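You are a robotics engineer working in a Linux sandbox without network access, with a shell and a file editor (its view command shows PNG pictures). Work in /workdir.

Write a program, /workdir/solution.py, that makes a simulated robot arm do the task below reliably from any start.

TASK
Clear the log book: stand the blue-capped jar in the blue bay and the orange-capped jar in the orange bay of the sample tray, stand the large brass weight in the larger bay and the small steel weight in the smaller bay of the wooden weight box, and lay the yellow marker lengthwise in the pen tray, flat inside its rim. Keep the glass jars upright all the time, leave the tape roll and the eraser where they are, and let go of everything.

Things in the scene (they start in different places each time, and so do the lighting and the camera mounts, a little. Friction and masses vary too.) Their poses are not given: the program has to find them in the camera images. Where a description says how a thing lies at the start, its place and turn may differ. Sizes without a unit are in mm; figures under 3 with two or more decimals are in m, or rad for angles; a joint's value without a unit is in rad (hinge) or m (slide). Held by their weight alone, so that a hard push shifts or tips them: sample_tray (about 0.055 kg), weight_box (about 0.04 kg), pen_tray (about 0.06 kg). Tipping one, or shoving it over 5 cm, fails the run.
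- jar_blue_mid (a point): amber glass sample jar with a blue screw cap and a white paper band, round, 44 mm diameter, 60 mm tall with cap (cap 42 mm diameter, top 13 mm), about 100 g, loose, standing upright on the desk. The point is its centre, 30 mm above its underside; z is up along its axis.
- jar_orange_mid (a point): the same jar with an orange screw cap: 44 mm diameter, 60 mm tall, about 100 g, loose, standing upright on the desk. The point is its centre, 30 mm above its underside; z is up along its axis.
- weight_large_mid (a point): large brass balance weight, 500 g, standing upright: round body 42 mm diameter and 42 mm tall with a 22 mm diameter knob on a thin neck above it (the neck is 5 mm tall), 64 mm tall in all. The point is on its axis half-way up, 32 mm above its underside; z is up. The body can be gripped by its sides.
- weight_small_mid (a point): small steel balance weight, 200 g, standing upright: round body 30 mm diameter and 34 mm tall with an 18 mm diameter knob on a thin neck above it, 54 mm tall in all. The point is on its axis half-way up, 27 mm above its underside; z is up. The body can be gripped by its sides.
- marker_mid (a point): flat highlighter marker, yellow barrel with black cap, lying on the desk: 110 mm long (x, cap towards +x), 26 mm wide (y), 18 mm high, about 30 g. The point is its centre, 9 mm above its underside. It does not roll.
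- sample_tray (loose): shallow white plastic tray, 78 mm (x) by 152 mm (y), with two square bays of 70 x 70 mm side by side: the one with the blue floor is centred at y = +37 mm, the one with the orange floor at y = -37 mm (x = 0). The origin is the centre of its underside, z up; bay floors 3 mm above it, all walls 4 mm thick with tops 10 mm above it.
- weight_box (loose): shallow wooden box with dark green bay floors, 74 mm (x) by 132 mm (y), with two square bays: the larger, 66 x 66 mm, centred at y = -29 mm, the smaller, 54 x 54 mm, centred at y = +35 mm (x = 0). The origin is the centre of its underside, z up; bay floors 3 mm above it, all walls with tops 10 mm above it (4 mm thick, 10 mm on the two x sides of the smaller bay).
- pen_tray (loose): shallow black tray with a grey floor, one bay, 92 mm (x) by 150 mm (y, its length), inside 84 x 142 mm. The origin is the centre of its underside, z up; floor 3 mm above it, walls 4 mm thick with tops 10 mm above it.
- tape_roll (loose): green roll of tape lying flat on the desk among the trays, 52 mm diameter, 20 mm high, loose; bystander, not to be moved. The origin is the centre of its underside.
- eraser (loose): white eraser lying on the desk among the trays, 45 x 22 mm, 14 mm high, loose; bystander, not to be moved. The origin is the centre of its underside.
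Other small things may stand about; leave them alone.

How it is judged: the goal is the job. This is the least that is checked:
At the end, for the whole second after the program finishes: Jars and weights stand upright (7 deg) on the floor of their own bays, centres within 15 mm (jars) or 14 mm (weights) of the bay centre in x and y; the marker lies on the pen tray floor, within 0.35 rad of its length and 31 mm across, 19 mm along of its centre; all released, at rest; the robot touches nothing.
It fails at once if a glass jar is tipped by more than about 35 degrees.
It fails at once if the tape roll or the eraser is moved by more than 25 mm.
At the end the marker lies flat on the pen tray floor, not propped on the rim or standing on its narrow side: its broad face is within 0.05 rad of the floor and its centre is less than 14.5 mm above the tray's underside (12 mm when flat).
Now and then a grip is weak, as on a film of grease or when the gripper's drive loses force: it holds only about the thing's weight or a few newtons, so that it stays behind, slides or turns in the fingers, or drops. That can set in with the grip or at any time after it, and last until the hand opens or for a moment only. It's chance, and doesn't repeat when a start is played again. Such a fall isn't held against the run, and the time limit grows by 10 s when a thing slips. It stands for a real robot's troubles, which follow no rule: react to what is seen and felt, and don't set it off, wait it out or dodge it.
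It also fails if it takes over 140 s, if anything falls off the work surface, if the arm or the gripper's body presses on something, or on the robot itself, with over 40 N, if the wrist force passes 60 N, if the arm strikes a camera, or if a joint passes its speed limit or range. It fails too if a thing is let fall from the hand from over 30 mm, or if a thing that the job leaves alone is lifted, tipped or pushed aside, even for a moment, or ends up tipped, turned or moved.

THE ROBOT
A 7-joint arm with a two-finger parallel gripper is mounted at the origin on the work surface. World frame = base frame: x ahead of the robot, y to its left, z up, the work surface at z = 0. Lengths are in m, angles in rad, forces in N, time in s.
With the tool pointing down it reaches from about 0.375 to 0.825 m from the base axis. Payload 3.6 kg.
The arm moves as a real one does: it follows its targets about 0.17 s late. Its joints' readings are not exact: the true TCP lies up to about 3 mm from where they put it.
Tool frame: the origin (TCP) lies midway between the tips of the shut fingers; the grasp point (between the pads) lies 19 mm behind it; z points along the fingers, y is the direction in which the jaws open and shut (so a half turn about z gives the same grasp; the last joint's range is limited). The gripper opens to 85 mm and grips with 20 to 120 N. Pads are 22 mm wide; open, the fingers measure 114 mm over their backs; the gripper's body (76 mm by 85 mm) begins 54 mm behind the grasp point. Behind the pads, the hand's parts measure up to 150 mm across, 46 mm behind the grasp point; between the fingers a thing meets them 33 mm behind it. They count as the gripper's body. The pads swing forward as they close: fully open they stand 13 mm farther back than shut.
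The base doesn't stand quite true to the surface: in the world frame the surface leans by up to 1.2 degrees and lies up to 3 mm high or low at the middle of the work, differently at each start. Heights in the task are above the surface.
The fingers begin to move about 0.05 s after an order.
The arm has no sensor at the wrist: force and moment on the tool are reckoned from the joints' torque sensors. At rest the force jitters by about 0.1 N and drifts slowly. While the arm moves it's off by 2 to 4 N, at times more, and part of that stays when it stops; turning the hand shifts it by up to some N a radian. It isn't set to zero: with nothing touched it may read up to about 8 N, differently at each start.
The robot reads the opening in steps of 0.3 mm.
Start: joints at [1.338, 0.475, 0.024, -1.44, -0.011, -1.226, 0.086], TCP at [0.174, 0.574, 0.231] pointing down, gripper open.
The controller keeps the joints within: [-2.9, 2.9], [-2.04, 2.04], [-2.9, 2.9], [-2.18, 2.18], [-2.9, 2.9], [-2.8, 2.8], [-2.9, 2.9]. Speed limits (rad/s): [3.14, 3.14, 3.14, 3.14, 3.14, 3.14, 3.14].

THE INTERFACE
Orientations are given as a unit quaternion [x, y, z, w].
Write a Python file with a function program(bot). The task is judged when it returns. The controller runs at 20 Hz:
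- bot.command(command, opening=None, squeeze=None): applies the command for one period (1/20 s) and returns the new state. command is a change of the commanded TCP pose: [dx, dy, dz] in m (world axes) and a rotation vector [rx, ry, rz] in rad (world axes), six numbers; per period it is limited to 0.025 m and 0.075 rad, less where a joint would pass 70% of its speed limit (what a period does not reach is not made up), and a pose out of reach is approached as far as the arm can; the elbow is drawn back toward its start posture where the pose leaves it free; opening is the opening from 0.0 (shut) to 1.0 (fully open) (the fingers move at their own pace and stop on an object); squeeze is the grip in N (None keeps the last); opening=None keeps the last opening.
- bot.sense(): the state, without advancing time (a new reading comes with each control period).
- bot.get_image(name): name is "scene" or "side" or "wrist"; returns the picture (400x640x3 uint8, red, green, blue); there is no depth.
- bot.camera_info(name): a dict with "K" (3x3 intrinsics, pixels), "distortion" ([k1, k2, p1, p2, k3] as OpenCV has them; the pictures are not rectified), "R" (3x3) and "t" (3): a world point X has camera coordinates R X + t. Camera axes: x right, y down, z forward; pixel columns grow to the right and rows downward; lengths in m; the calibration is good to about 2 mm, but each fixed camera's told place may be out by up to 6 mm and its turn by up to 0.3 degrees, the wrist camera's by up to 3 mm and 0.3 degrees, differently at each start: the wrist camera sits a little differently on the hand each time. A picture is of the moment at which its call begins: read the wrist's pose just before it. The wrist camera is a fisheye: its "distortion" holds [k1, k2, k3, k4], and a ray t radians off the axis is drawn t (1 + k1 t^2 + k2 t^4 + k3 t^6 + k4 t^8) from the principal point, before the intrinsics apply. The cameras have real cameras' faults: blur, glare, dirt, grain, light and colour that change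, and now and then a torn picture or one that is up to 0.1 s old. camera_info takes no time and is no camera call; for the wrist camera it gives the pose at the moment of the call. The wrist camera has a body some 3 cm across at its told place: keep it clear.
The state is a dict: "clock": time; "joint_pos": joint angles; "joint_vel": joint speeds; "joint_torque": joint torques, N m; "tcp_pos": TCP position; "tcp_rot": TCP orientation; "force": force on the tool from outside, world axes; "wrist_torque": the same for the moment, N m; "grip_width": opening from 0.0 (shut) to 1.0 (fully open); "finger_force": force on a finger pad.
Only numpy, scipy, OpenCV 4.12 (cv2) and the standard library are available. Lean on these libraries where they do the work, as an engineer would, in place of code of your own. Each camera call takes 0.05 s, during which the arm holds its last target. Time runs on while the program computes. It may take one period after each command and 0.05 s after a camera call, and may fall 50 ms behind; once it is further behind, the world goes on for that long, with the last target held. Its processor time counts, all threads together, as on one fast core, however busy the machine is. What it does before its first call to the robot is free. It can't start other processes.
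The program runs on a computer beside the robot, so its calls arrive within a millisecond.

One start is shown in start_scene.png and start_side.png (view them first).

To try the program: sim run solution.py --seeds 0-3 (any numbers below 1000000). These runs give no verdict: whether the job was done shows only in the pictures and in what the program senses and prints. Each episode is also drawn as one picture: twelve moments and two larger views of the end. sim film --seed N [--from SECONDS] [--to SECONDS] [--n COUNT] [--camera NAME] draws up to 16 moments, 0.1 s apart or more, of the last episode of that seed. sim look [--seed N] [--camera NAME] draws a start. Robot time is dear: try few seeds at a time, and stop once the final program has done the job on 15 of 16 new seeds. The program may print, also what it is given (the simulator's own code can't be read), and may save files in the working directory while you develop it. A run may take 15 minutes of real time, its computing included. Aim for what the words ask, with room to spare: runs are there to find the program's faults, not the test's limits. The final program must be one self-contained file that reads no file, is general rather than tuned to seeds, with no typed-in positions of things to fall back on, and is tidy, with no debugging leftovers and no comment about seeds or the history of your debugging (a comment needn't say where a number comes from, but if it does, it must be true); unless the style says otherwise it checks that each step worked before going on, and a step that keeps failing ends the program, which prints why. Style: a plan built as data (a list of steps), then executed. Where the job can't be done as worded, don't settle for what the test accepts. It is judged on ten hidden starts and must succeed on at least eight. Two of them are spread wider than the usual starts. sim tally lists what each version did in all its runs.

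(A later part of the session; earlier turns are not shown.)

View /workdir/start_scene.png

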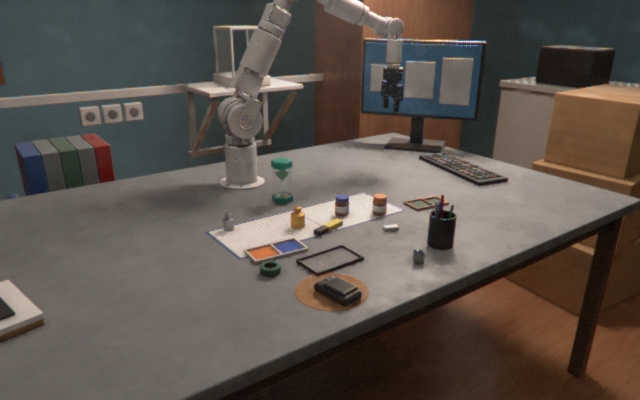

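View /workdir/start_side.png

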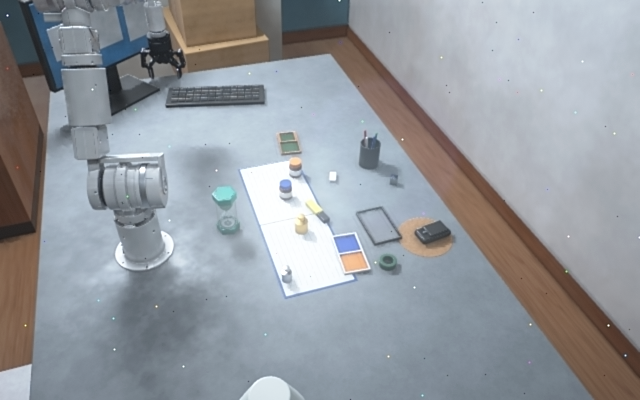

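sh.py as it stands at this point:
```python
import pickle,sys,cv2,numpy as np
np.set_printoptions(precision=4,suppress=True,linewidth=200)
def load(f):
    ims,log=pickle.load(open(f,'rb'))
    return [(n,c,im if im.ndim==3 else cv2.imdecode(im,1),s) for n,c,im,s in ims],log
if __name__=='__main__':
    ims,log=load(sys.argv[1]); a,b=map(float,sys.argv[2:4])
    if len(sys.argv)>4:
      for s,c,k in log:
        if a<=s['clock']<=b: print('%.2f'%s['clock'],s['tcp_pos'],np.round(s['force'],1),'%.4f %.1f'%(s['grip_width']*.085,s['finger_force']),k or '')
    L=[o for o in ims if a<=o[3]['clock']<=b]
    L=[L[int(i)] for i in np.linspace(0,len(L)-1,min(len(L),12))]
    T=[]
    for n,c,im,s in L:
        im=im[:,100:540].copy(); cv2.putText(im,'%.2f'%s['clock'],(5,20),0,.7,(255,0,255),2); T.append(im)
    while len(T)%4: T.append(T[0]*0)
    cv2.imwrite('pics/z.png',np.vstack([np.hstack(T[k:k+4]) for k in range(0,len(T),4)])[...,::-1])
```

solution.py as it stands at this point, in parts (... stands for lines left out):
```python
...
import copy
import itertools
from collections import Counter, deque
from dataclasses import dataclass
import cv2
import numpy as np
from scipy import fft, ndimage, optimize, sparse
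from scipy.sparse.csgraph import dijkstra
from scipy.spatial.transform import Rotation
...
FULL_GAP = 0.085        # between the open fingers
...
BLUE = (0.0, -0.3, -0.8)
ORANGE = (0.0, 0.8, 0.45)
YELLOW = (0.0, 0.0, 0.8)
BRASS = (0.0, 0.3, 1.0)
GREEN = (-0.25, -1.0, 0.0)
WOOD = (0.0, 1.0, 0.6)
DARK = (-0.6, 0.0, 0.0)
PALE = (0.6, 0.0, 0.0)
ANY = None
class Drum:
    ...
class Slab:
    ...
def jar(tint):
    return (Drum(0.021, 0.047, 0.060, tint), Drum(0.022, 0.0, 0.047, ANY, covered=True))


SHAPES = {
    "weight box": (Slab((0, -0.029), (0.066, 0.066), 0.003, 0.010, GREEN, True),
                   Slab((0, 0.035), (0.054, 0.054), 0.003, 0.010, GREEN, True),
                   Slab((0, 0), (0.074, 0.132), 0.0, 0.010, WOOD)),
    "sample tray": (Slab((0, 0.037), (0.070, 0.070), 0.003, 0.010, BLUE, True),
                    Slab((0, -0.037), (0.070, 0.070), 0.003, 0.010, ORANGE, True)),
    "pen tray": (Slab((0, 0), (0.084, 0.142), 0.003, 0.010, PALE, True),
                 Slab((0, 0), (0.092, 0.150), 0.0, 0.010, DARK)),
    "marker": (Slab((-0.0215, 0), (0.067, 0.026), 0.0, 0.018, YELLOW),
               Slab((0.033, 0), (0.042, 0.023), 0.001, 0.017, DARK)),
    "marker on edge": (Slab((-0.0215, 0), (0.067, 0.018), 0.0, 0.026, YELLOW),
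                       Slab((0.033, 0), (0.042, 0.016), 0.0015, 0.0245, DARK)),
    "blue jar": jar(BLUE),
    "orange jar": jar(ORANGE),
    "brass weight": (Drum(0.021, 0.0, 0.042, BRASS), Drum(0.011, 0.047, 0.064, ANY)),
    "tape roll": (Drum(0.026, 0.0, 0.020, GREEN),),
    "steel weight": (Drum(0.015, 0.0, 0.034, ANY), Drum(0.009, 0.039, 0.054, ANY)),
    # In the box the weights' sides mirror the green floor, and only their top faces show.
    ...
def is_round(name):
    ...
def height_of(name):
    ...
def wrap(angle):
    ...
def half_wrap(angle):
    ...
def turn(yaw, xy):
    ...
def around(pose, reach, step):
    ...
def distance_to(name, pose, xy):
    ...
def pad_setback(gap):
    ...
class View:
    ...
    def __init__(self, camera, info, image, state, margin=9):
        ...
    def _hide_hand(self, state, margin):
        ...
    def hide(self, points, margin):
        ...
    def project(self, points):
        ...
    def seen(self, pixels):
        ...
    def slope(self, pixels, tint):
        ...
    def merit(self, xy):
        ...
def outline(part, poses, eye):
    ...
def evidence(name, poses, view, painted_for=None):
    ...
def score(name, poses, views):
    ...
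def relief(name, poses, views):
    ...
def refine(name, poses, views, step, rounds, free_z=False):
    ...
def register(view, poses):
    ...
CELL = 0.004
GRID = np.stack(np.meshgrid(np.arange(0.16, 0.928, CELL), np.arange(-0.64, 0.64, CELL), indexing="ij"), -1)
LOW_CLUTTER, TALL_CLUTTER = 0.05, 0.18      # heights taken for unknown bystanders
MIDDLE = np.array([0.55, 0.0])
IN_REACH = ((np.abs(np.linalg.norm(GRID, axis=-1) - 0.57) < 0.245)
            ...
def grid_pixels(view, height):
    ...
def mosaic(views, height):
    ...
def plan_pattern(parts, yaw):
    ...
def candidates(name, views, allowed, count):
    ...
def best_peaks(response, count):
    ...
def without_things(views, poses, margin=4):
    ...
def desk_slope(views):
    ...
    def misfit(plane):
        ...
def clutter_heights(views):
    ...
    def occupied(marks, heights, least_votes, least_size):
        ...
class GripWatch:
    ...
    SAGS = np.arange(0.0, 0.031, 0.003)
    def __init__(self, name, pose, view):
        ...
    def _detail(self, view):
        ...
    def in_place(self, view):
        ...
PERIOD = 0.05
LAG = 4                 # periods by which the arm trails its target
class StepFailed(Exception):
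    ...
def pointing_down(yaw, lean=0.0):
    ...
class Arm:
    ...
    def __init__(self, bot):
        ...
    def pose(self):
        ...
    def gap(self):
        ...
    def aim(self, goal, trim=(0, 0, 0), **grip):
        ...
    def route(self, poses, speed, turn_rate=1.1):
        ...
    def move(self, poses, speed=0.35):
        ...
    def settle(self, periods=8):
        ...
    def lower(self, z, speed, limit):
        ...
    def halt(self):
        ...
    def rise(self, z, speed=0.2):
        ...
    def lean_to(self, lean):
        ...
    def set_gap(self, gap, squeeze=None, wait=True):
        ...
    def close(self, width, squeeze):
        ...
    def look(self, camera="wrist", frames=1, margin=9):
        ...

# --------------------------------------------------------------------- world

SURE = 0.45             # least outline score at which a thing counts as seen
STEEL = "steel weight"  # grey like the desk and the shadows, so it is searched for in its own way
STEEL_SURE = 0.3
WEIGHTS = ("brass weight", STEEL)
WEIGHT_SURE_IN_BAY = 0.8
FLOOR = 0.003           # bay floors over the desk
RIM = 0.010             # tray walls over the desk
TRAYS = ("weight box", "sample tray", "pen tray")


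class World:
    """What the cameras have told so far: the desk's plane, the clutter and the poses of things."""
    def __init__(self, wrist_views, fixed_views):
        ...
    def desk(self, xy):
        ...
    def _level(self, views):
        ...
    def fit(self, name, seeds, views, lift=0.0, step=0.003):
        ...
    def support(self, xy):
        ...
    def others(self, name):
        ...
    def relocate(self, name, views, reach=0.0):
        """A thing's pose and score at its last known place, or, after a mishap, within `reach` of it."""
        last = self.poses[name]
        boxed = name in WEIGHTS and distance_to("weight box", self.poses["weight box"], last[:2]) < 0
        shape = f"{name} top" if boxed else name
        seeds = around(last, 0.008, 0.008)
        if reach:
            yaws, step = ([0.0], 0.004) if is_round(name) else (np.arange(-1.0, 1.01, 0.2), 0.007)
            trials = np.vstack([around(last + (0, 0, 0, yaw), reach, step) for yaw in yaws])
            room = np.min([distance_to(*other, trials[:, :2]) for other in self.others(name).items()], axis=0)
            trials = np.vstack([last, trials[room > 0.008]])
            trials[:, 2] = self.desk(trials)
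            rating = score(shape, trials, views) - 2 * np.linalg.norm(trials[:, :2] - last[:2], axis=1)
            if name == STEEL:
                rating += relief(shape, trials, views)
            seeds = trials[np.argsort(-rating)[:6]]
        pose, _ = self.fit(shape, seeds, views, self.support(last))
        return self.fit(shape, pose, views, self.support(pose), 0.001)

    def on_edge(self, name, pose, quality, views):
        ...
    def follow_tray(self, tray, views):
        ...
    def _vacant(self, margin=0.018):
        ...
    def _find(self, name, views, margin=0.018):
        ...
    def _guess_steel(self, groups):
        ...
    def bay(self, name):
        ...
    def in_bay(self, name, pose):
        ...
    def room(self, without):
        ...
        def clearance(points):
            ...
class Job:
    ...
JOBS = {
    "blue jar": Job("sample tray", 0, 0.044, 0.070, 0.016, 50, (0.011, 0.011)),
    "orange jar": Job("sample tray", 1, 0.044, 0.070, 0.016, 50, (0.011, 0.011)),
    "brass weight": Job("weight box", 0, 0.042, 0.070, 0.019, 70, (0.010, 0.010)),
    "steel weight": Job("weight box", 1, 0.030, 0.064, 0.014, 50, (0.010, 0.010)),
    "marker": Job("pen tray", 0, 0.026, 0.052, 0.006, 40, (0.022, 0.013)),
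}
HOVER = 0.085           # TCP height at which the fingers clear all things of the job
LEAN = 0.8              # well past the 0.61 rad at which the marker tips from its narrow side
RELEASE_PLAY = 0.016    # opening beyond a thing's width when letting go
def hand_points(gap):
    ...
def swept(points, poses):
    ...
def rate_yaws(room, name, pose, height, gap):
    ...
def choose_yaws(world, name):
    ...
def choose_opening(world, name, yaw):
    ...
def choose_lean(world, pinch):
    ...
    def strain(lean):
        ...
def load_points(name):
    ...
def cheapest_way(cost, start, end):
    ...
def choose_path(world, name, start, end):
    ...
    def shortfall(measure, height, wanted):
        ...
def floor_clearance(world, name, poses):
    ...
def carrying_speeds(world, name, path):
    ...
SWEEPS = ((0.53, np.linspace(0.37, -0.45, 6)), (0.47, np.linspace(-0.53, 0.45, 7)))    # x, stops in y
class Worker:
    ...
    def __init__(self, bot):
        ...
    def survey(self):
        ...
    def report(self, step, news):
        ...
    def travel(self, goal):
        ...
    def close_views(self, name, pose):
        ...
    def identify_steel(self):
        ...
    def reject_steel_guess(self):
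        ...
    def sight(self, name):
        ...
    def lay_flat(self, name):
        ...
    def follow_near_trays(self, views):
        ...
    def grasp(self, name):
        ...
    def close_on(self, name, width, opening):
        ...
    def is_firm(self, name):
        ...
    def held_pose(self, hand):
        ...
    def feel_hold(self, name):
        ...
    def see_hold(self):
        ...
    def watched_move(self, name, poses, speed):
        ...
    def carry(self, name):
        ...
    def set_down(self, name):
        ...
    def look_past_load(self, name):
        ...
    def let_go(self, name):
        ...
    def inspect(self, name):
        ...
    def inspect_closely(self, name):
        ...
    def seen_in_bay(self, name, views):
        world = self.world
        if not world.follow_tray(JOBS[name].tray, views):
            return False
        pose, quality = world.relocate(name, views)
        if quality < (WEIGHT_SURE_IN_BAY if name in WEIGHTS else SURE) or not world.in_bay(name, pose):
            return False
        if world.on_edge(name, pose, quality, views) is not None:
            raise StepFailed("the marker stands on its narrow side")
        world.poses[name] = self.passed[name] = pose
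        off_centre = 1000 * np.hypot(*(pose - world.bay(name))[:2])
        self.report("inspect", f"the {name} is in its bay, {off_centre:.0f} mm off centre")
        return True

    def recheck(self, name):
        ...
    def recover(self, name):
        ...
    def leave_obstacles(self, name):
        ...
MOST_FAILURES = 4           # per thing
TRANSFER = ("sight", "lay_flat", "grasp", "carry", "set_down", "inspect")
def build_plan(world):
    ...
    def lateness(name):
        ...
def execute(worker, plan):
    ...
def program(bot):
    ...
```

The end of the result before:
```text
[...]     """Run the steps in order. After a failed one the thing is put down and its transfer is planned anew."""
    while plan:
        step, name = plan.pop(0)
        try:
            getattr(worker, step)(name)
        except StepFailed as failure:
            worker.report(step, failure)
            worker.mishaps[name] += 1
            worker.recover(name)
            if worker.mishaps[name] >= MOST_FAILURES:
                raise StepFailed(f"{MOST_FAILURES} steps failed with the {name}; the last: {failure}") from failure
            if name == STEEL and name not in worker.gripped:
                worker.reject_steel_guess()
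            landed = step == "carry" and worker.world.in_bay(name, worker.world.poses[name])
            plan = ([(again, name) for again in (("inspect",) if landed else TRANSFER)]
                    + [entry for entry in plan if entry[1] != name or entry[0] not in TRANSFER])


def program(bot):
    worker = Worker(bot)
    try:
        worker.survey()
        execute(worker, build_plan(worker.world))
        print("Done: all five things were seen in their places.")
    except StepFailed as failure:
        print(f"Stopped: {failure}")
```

```bash
cd /workdir && cat > dbg.txt <<'E'

_sib = Worker.seen_in_bay
def sib(self, name, views):
    w = self.world
    w2 = copy.copy(w); w2.poses = dict(w.poses)
    tray = JOBS[name].tray
    tq = w2.fit(tray, around(w2.poses[tray], 0.006, 0.006), views)[1]
    pose, q = w2.relocate(name, views)
    full = w2.fit(name, around(w2.poses[name],.008,.008), views, FLOOR)
    print('  dbg', name, len(views), 'trayq %.2f/%.2f'%(tq, w.qualities[tray]), 'q %.2f'%q, np.round(1000*(pose-w.bay(name))[:2]), 'full %.2f'%full[1], np.round(1000*(full[0]-w.bay(name))[:2]))
    return _sib(self, name, views)
Worker.seen_in_bay = sib
E
cat solution.py dbg.txt rec.txt > dev.py; sim run dev.py --seeds 207
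```

```text
seed 207: ran (90.54 s, 5.89 s of it while the program computed)
  peaks (forces smoothed over 0.04 s; joint_speed as a share of its limit): {'wrist_N': 25.42, 'joint_speed': 0.35}
  printed:
      dbg orange jar 1 trayq 1.89/1.95 q 1.15 [1. 4.] full 1.15 [1. 4.]
    29.1 s, inspect: the orange jar is in its bay, 6 mm off centre
      dbg brass weight 1 trayq 1.64/1.65 q 0.75 [-2.  2.] full 0.99 [-3.  1.]
      dbg brass weight 2 trayq 1.63/1.65 q 0.75 [ 3. -0.] full 0.90 [-3.  2.]
    45.5 s, inspect: the brass weight is not seen well inside its bay
    51.8 s, grasp: the grip on the brass weight is weak
      dbg brass weight 1 trayq 1.67/1.65 q 0.70 [ 8. -1.] full 0.78 [-7.  2.]
      dbg brass weight 2 trayq 1.61/1.65 q 0.73 [0. 0.] full 0.70 [-6.  3.]
    60.9 s, inspect: the brass weight is not seen well inside its bay
      dbg brass weight 1 trayq 1.61/1.65 q 0.78 [-0.  2.] full 0.94 [-2.  1.]
      dbg brass weight 2 trayq 1.61/1.65 q 0.72 [ 4. -1.] full 0.86 [-3.  2.]
    74.8 s, inspect: the brass weight is not seen well inside its bay
      dbg brass weight 1 trayq 1.61/1.65 q 0.75 [-2.  2.] full 0.94 [-3.  2.]
      dbg brass weight 2 trayq 1.63/1.65 q 0.71 [3. 0.] full 0.92 [-3.  2.]
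    88.8 s, inspect: the brass weight is not seen well inside its bay
    Stopped: 4 steps failed with the brass weight; the last: the brass weight is not seen well inside its bay
    end 89.1667 /workdir/data/r_28382_20394.pkl
seed 207 drawn, picture: /workdir/pics/film_49_207.png
1 run
```

```bash
cd /workdir && python3 sh.py data/r_28382_20394.pkl 40 46; ls -la data | tail -40
```

View /workdir/pics/z.png

```text
total 397400
drwxr-xr-x 2 agent agent     4096 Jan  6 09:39 .
drwxr-xr-x 4 agent agent     4096 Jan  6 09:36 ..
-rw-r--r-- 1 agent agent 22505305 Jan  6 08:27 r_24030_8760.pkl
-rw-r--r-- 1 agent agent  3348477 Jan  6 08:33 r_24402_18217.pkl
-rw-r--r-- 1 agent agent 14782739 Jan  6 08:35 r_24530_18218.pkl
-rw-r--r-- 1 agent agent 17347848 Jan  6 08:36 r_24575_18213.pkl
-rw-r--r-- 1 agent agent 16970942 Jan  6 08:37 r_24642_18214.pkl
-rw-r--r-- 1 agent agent 14078683 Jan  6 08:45 r_25138_15427.pkl
-rw-r--r-- 1 agent agent 11946624 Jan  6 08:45 r_25152_15423.pkl
-rw-r--r-- 1 agent agent 16256565 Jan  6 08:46 r_25177_15424.pkl
-rw-r--r-- 1 agent agent 20472018 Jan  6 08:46 r_25212_15428.pkl
-rw-r--r-- 1 agent agent 14878560 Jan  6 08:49 r_25341_11701.pkl
-rw-r--r-- 1 agent agent 15570167 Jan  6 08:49 r_25399_13488.pkl
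-rw-r--r-- 1 agent agent  1253959 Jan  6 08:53 r_25632_2434.pkl
-rw-r--r-- 1 agent agent 14184544 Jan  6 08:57 r_25846_2430.pkl
-rw-r--r-- 1 agent agent 17343497 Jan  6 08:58 r_25882_2432.pkl
-rw-r--r-- 1 agent agent 19539587 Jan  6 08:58 r_25920_2433.pkl
-rw-r--r-- 1 agent agent 14416109 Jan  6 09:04 r_26248_31533.pkl
-rw-r--r-- 1 agent agent 16737225 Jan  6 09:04 r_26289_31529.pkl
-rw-r--r-- 1 agent agent 17604406 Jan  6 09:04 r_26293_31530.pkl
-rw-r--r-- 1 agent agent 18858503 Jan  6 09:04 r_26298_31528.pkl
-rw-r--r-- 1 agent agent  3872380 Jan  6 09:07 r_26469_4221.pkl
-rw-r--r-- 1 agent agent  5259434 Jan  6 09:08 r_26498_4220.pkl
-rw-r--r-- 1 agent agent  4678727 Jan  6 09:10 r_26600_9641.pkl
-rw-r--r-- 1 agent agent  6049471 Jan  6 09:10 r_26640_9639.pkl
-rw-r--r-- 1 agent agent  5696148 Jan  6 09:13 r_26811_16980.pkl
-rw-r--r-- 1 agent agent  5322332 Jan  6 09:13 r_26835_16979.pkl
-rw-r--r-- 1 agent agent 14538185 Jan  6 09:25 r_27501_23874.pkl
-rw-r--r-- 1 agent agent 14721814 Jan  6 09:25 r_27507_23875.pkl
-rw-r--r-- 1 agent agent 11931098 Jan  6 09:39 r_28382_20394.pkl
-rw-r--r-- 1 agent agent  7779116 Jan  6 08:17 s_1799223438.518_1156.pkl
-rw-r--r-- 1 agent agent  7779116 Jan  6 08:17 s_1799223438.551_1153.pkl
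-rw-r--r-- 1 agent agent  7779116 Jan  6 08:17 s_1799223438.626_1155.pkl
-rw-r--r-- 1 agent agent  7779116 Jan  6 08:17 s_1799223439.140_1157.pkl
-rw-r--r-- 1 agent agent  7779116 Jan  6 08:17 s_1799223457.256_3406.pkl
-rw-r--r-- 1 agent agent  7779116 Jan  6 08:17 s_1799223457.656_3403.pkl
```

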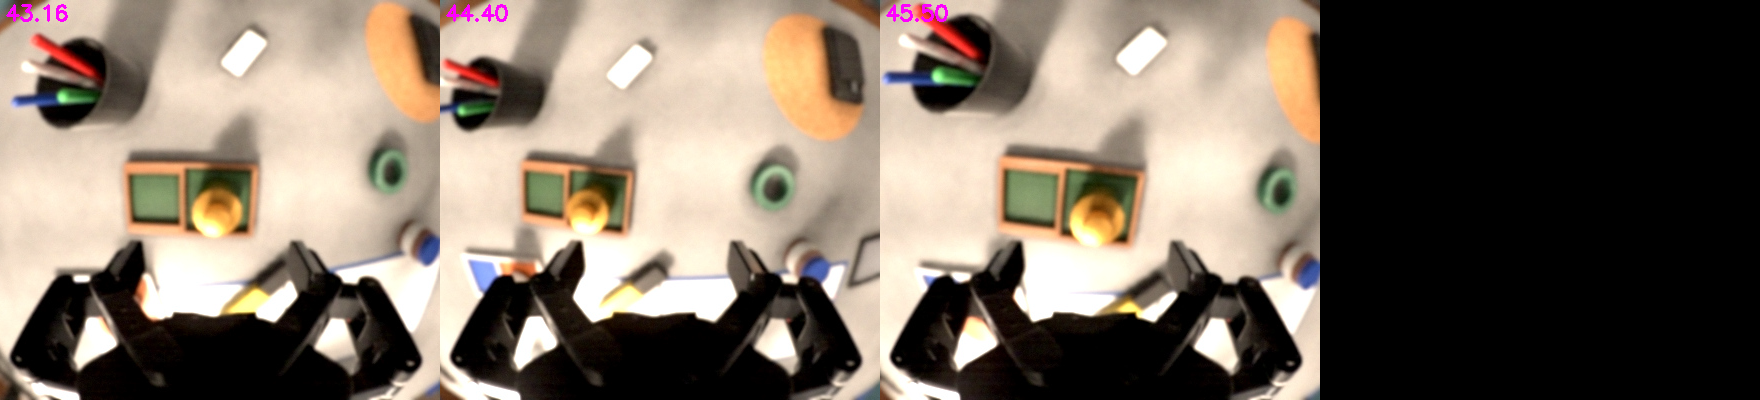

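```bash
cd /workdir && cat > e7.py <<'E'
import glob,sys,numpy as np
from sh import load
from solution import *
from multiprocessing import Pool
def run(f):
    out=[]
    try:
        ims,log=load(f)
        fixed=[View(ims[i][0],ims[i][1],np.uint8(np.median([ims[j][2] for j in range(i,i+3)],0)),ims[i][3]) for i in (0,3)]
        w=World([View(*o) for o in ims[6:12]],fixed)
    except Exception as e: return [f+' '+repr(e)]
    for name in WEIGHTS:
        for o in ims[12:]:
            s=o[3]; b=w.bay(name)
            if o[0]=='wrist' and np.hypot(*(s['tcp_pos'][:2]-b[:2]))<0.012 and s['tcp_pos'][2]>0.075 and s['grip_width']>0.8:
                v=[View(*o)]; w.follow_tray('weight box',v); b=w.bay(name)
                seeds=around(b,.008,.008)
                t=w.fit(name+' top',seeds,v,FLOOR); g=w.fit(name,seeds,v,FLOOR)
                out.append('%s %s t=%.0f top %.2f %s full %.2f %s'%(f[5:],name,s['clock'],t[1],np.round(1000*(t[0]-b)[:2]),g[1],np.round(1000*(g[0]-b)[:2])))
    return out
if __name__=='__main__':
    L=sum(Pool(4).map(run,sorted(glob.glob('data/r_*.pkl'))),[])
    for k in ('brass','steel'):
        print('\n'.join(l for l in L if k in l))
E
python3 e7.py
```

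```text
r_24530_18218.pkl brass weight t=66 top 1.48 [-0.  1.] full 1.17 [-1.  1.]
r_24575_18213.pkl brass weight t=53 top 1.60 [3. 3.] full 1.35 [2. 2.]
r_24642_18214.pkl brass weight t=47 top 1.08 [3. 3.] full 1.03 [2. 2.]
r_25138_15427.pkl brass weight t=61 top 1.58 [0. 0.] full 1.14 [1. 2.]
r_25152_15423.pkl brass weight t=37 top 1.06 [1. 1.] full 0.97 [-0.  1.]
r_25177_15424.pkl brass weight t=31 top 1.56 [-0.  1.] full 1.15 [0. 1.]
r_25212_15428.pkl brass weight t=62 top 1.57 [0. 1.] full 1.28 [ 0. -0.]
r_25341_11701.pkl brass weight t=74 top 1.39 [-0. -7.] full 1.26 [-2. -6.]
r_25399_13488.pkl brass weight t=46 top 1.49 [ 1. -0.] full 1.11 [-0.  0.]
r_25399_13488.pkl brass weight t=88 top 1.46 [-0.  2.] full 1.41 [-0.  2.]
r_25846_2430.pkl brass weight t=73 top 1.51 [5. 8.] full 1.20 [5. 7.]
r_25882_2432.pkl brass weight t=67 top 1.26 [-2.  3.] full 0.92 [-2.  3.]
r_25920_2433.pkl brass weight t=74 top 1.55 [ 0. -0.] full 1.14 [-1. -0.]
r_25920_2433.pkl brass weight t=111 top 1.57 [-0.  1.] full 1.29 [-0. -2.]
r_26248_31533.pkl brass weight t=45 top 1.57 [1. 1.] full 1.26 [-2.  1.]
r_26289_31529.pkl brass weight t=70 top 1.40 [2. 2.] full 1.33 [1. 3.]
r_26293_31530.pkl brass weight t=44 top 1.39 [0. 2.] full 1.08 [-1.  1.]
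r_26298_31528.pkl brass weight t=58 top 1.26 [1. 5.] full 0.96 [2. 4.]
r_27501_23874.pkl brass weight t=60 top 1.35 [4. 0.] full 1.18 [4. 0.]
r_27501_23874.pkl brass weight t=62 top 1.23 [5. 0.] full 1.10 [1. 1.]
r_27507_23875.pkl brass weight t=79 top 1.28 [-0.  0.] full 1.13 [-4. -6.]
r_27507_23875.pkl brass weight t=81 top 1.27 [1. 1.] full 1.10 [-5. -6.]
r_28382_20394.pkl brass weight t=43 top 0.78 [11. -1.] full 0.99 [-2.  1.]
r_28382_20394.pkl brass weight t=46 top 0.72 [3. 1.] full 0.88 [-3.  1.]
r_28382_20394.pkl brass weight t=48 top 0.73 [ 7. -0.] full 0.79 [-3.  2.]
r_28382_20394.pkl brass weight t=58 top 0.70 [-1.  2.] full 0.78 [-7.  2.]
r_28382_20394.pkl brass weight t=61 top 0.73 [-0.  1.] full 0.68 [-7.  3.]
r_28382_20394.pkl brass weight t=64 top 0.74 [0. 0.] full 0.68 [-6.  3.]
r_28382_20394.pkl brass weight t=72 top 0.79 [-1.  2.] full 0.95 [-3.  1.]
r_28382_20394.pkl brass weight t=75 top 0.70 [4. 0.] full 0.82 [-3.  1.]
r_28382_20394.pkl brass weight t=77 top 0.72 [ 7. -1.] full 0.80 [-3.  2.]
r_28382_20394.pkl brass weight t=86 top 0.75 [-1.  2.] full 0.95 [-3.  2.]
r_28382_20394.pkl brass weight t=89 top 0.74 [8. 0.] full 0.91 [-3.  2.]
r_24530_18218.pkl steel weight t=81 top 1.41 [0. 4.] full 0.94 [1. 3.]
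r_24575_18213.pkl steel weight t=86 top 1.65 [4. 1.] full 1.35 [3. 1.]
r_24642_18214.pkl steel weight t=65 top 1.47 [3. 3.] full 1.04 [3. 3.]
r_25138_15427.pkl steel weight t=33 top 1.56 [2. 0.] full 1.20 [2. 0.]
r_25152_15423.pkl steel weight t=51 top 1.52 [1. 2.] full 0.99 [ 1. -1.]
r_25177_15424.pkl steel weight t=74 top 1.50 [ 0. -0.] full 0.99 [ 1. -0.]
r_25212_15428.pkl steel weight t=32 top 1.33 [1. 3.] full 1.07 [1. 2.]
r_25341_11701.pkl steel weight t=31 top 1.59 [ 0. -3.] full 1.08 [-0. -2.]
r_25399_13488.pkl steel weight t=89 top 0.50 [ -6. -13.] full 0.58 [ -6. -12.]
r_25846_2430.pkl steel weight t=59 top 1.50 [2. 1.] full 1.10 [2. 1.]
r_25882_2432.pkl steel weight t=43 top 1.46 [1. 2.] full 1.10 [1. 1.]
r_25920_2433.pkl steel weight t=106 top 1.23 [2. 7.] full 0.67 [2. 8.]
r_25920_2433.pkl steel weight t=106 top 1.25 [2. 7.] full 0.67 [2. 8.]
r_25920_2433.pkl steel weight t=112 top 1.51 [1. 8.] full 1.06 [1. 8.]
r_25920_2433.pkl steel weight t=122 top 1.38 [-9. -0.] full 0.88 [-9.  1.]
r_26248_31533.pkl steel weight t=77 top 1.81 [-1.  0.] full 1.44 [-3. -1.]
r_26289_31529.pkl steel weight t=32 top 1.30 [-1.  2.] full 0.99 [-1.  2.]
r_26293_31530.pkl steel weight t=71 top 1.41 [-1.  0.] full 1.06 [-2. -2.]
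r_26298_31528.pkl steel weight t=43 top 1.40 [1. 1.] full 1.06 [1. 0.]
r_27501_23874.pkl steel weight t=80 top 1.56 [-1. -0.] full 0.81 [-7.  6.]
r_27501_23874.pkl steel weight t=83 top 1.57 [-1. -1.] full 0.90 [-0.  0.]
r_27507_23875.pkl steel weight t=44 top 1.41 [1. 3.] full 0.99 [1. 2.]
r_27507_23875.pkl steel weight t=48 top 1.14 [1. 3.] full 0.74 [4. 8.]
```

```bash
cd /workdir && cp solution.py prev_solution.txt && python3 - <<'E'
s=open('solution.py').read()
a='''        last = self.poses[name]
        boxed = name in WEIGHTS and distance_to("weight box", self.poses["weight box"], last[:2]) < 0
        shape = f"{name} top" if boxed else name
        seeds = around(last, 0.008, 0.008)
'''
b='''        boxed = name in WEIGHTS and distance_to("weight box", self.poses["weight box"], self.poses[name][:2]) < 0
        shapes = (name, f"{name} top") if boxed else (name,)
        return max((self._relocate_as(shape, name, views, reach) for shape in shapes), key=lambda found: found[1])

    def _relocate_as(self, shape, name, views, reach):
        last = self.poses[name]
        seeds = around(last, 0.008, 0.008)
'''
assert a in s; s=s.replace(a,b)
s=s.replace('''WEIGHT_SURE_IN_BAY = 0.8
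''','''SURE_IN_BAY = {"brass weight": 0.55, STEEL: 0.8}      # stricter, as a weight that has toppled scores too
''')
s=s.replace("(WEIGHT_SURE_IN_BAY if name in WEIGHTS else SURE)","SURE_IN_BAY.get(name, SURE)")
s=s.replace("# In the box the weights' sides mirror the green floor, and only their top faces show.","# In the box the weights' sides may mirror the green floor, so that only their top faces show.")
open('solution.py','w').write(s)
E
awk 'length>120' solution.py; grep -n "SURE_IN_BAY" solution.py; sim run solution.py --seeds 207
```

```text
582:SURE_IN_BAY = {"brass weight": 0.55, STEEL: 0.8}      # stricter, as a weight that has toppled scores too
1158:        if quality < SURE_IN_BAY.get(name, SURE) or not world.in_bay(name, pose):
seed 207: ran (94.9 s, 5.75 s of it while the program computed)
  peaks (forces smoothed over 0.04 s; joint_speed as a share of its limit): {'wrist_N': 19.94, 'joint_speed': 0.43}
  printed:
    29.9 s, inspect: the orange jar is in its bay, 1 mm off centre
    44.2 s, inspect: the brass weight is in its bay, 3 mm off centre
    61.1 s, inspect: the steel weight is in its bay, 4 mm off centre
    77.1 s, inspect: the blue jar is in its bay, 3 mm off centre
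    93.6 s, inspect: the marker is in its bay, 0 mm off centre
    Done: all five things were seen in their places.
seed 207 drawn, picture: /workdir/pics/film_50_207.png
1 run
```

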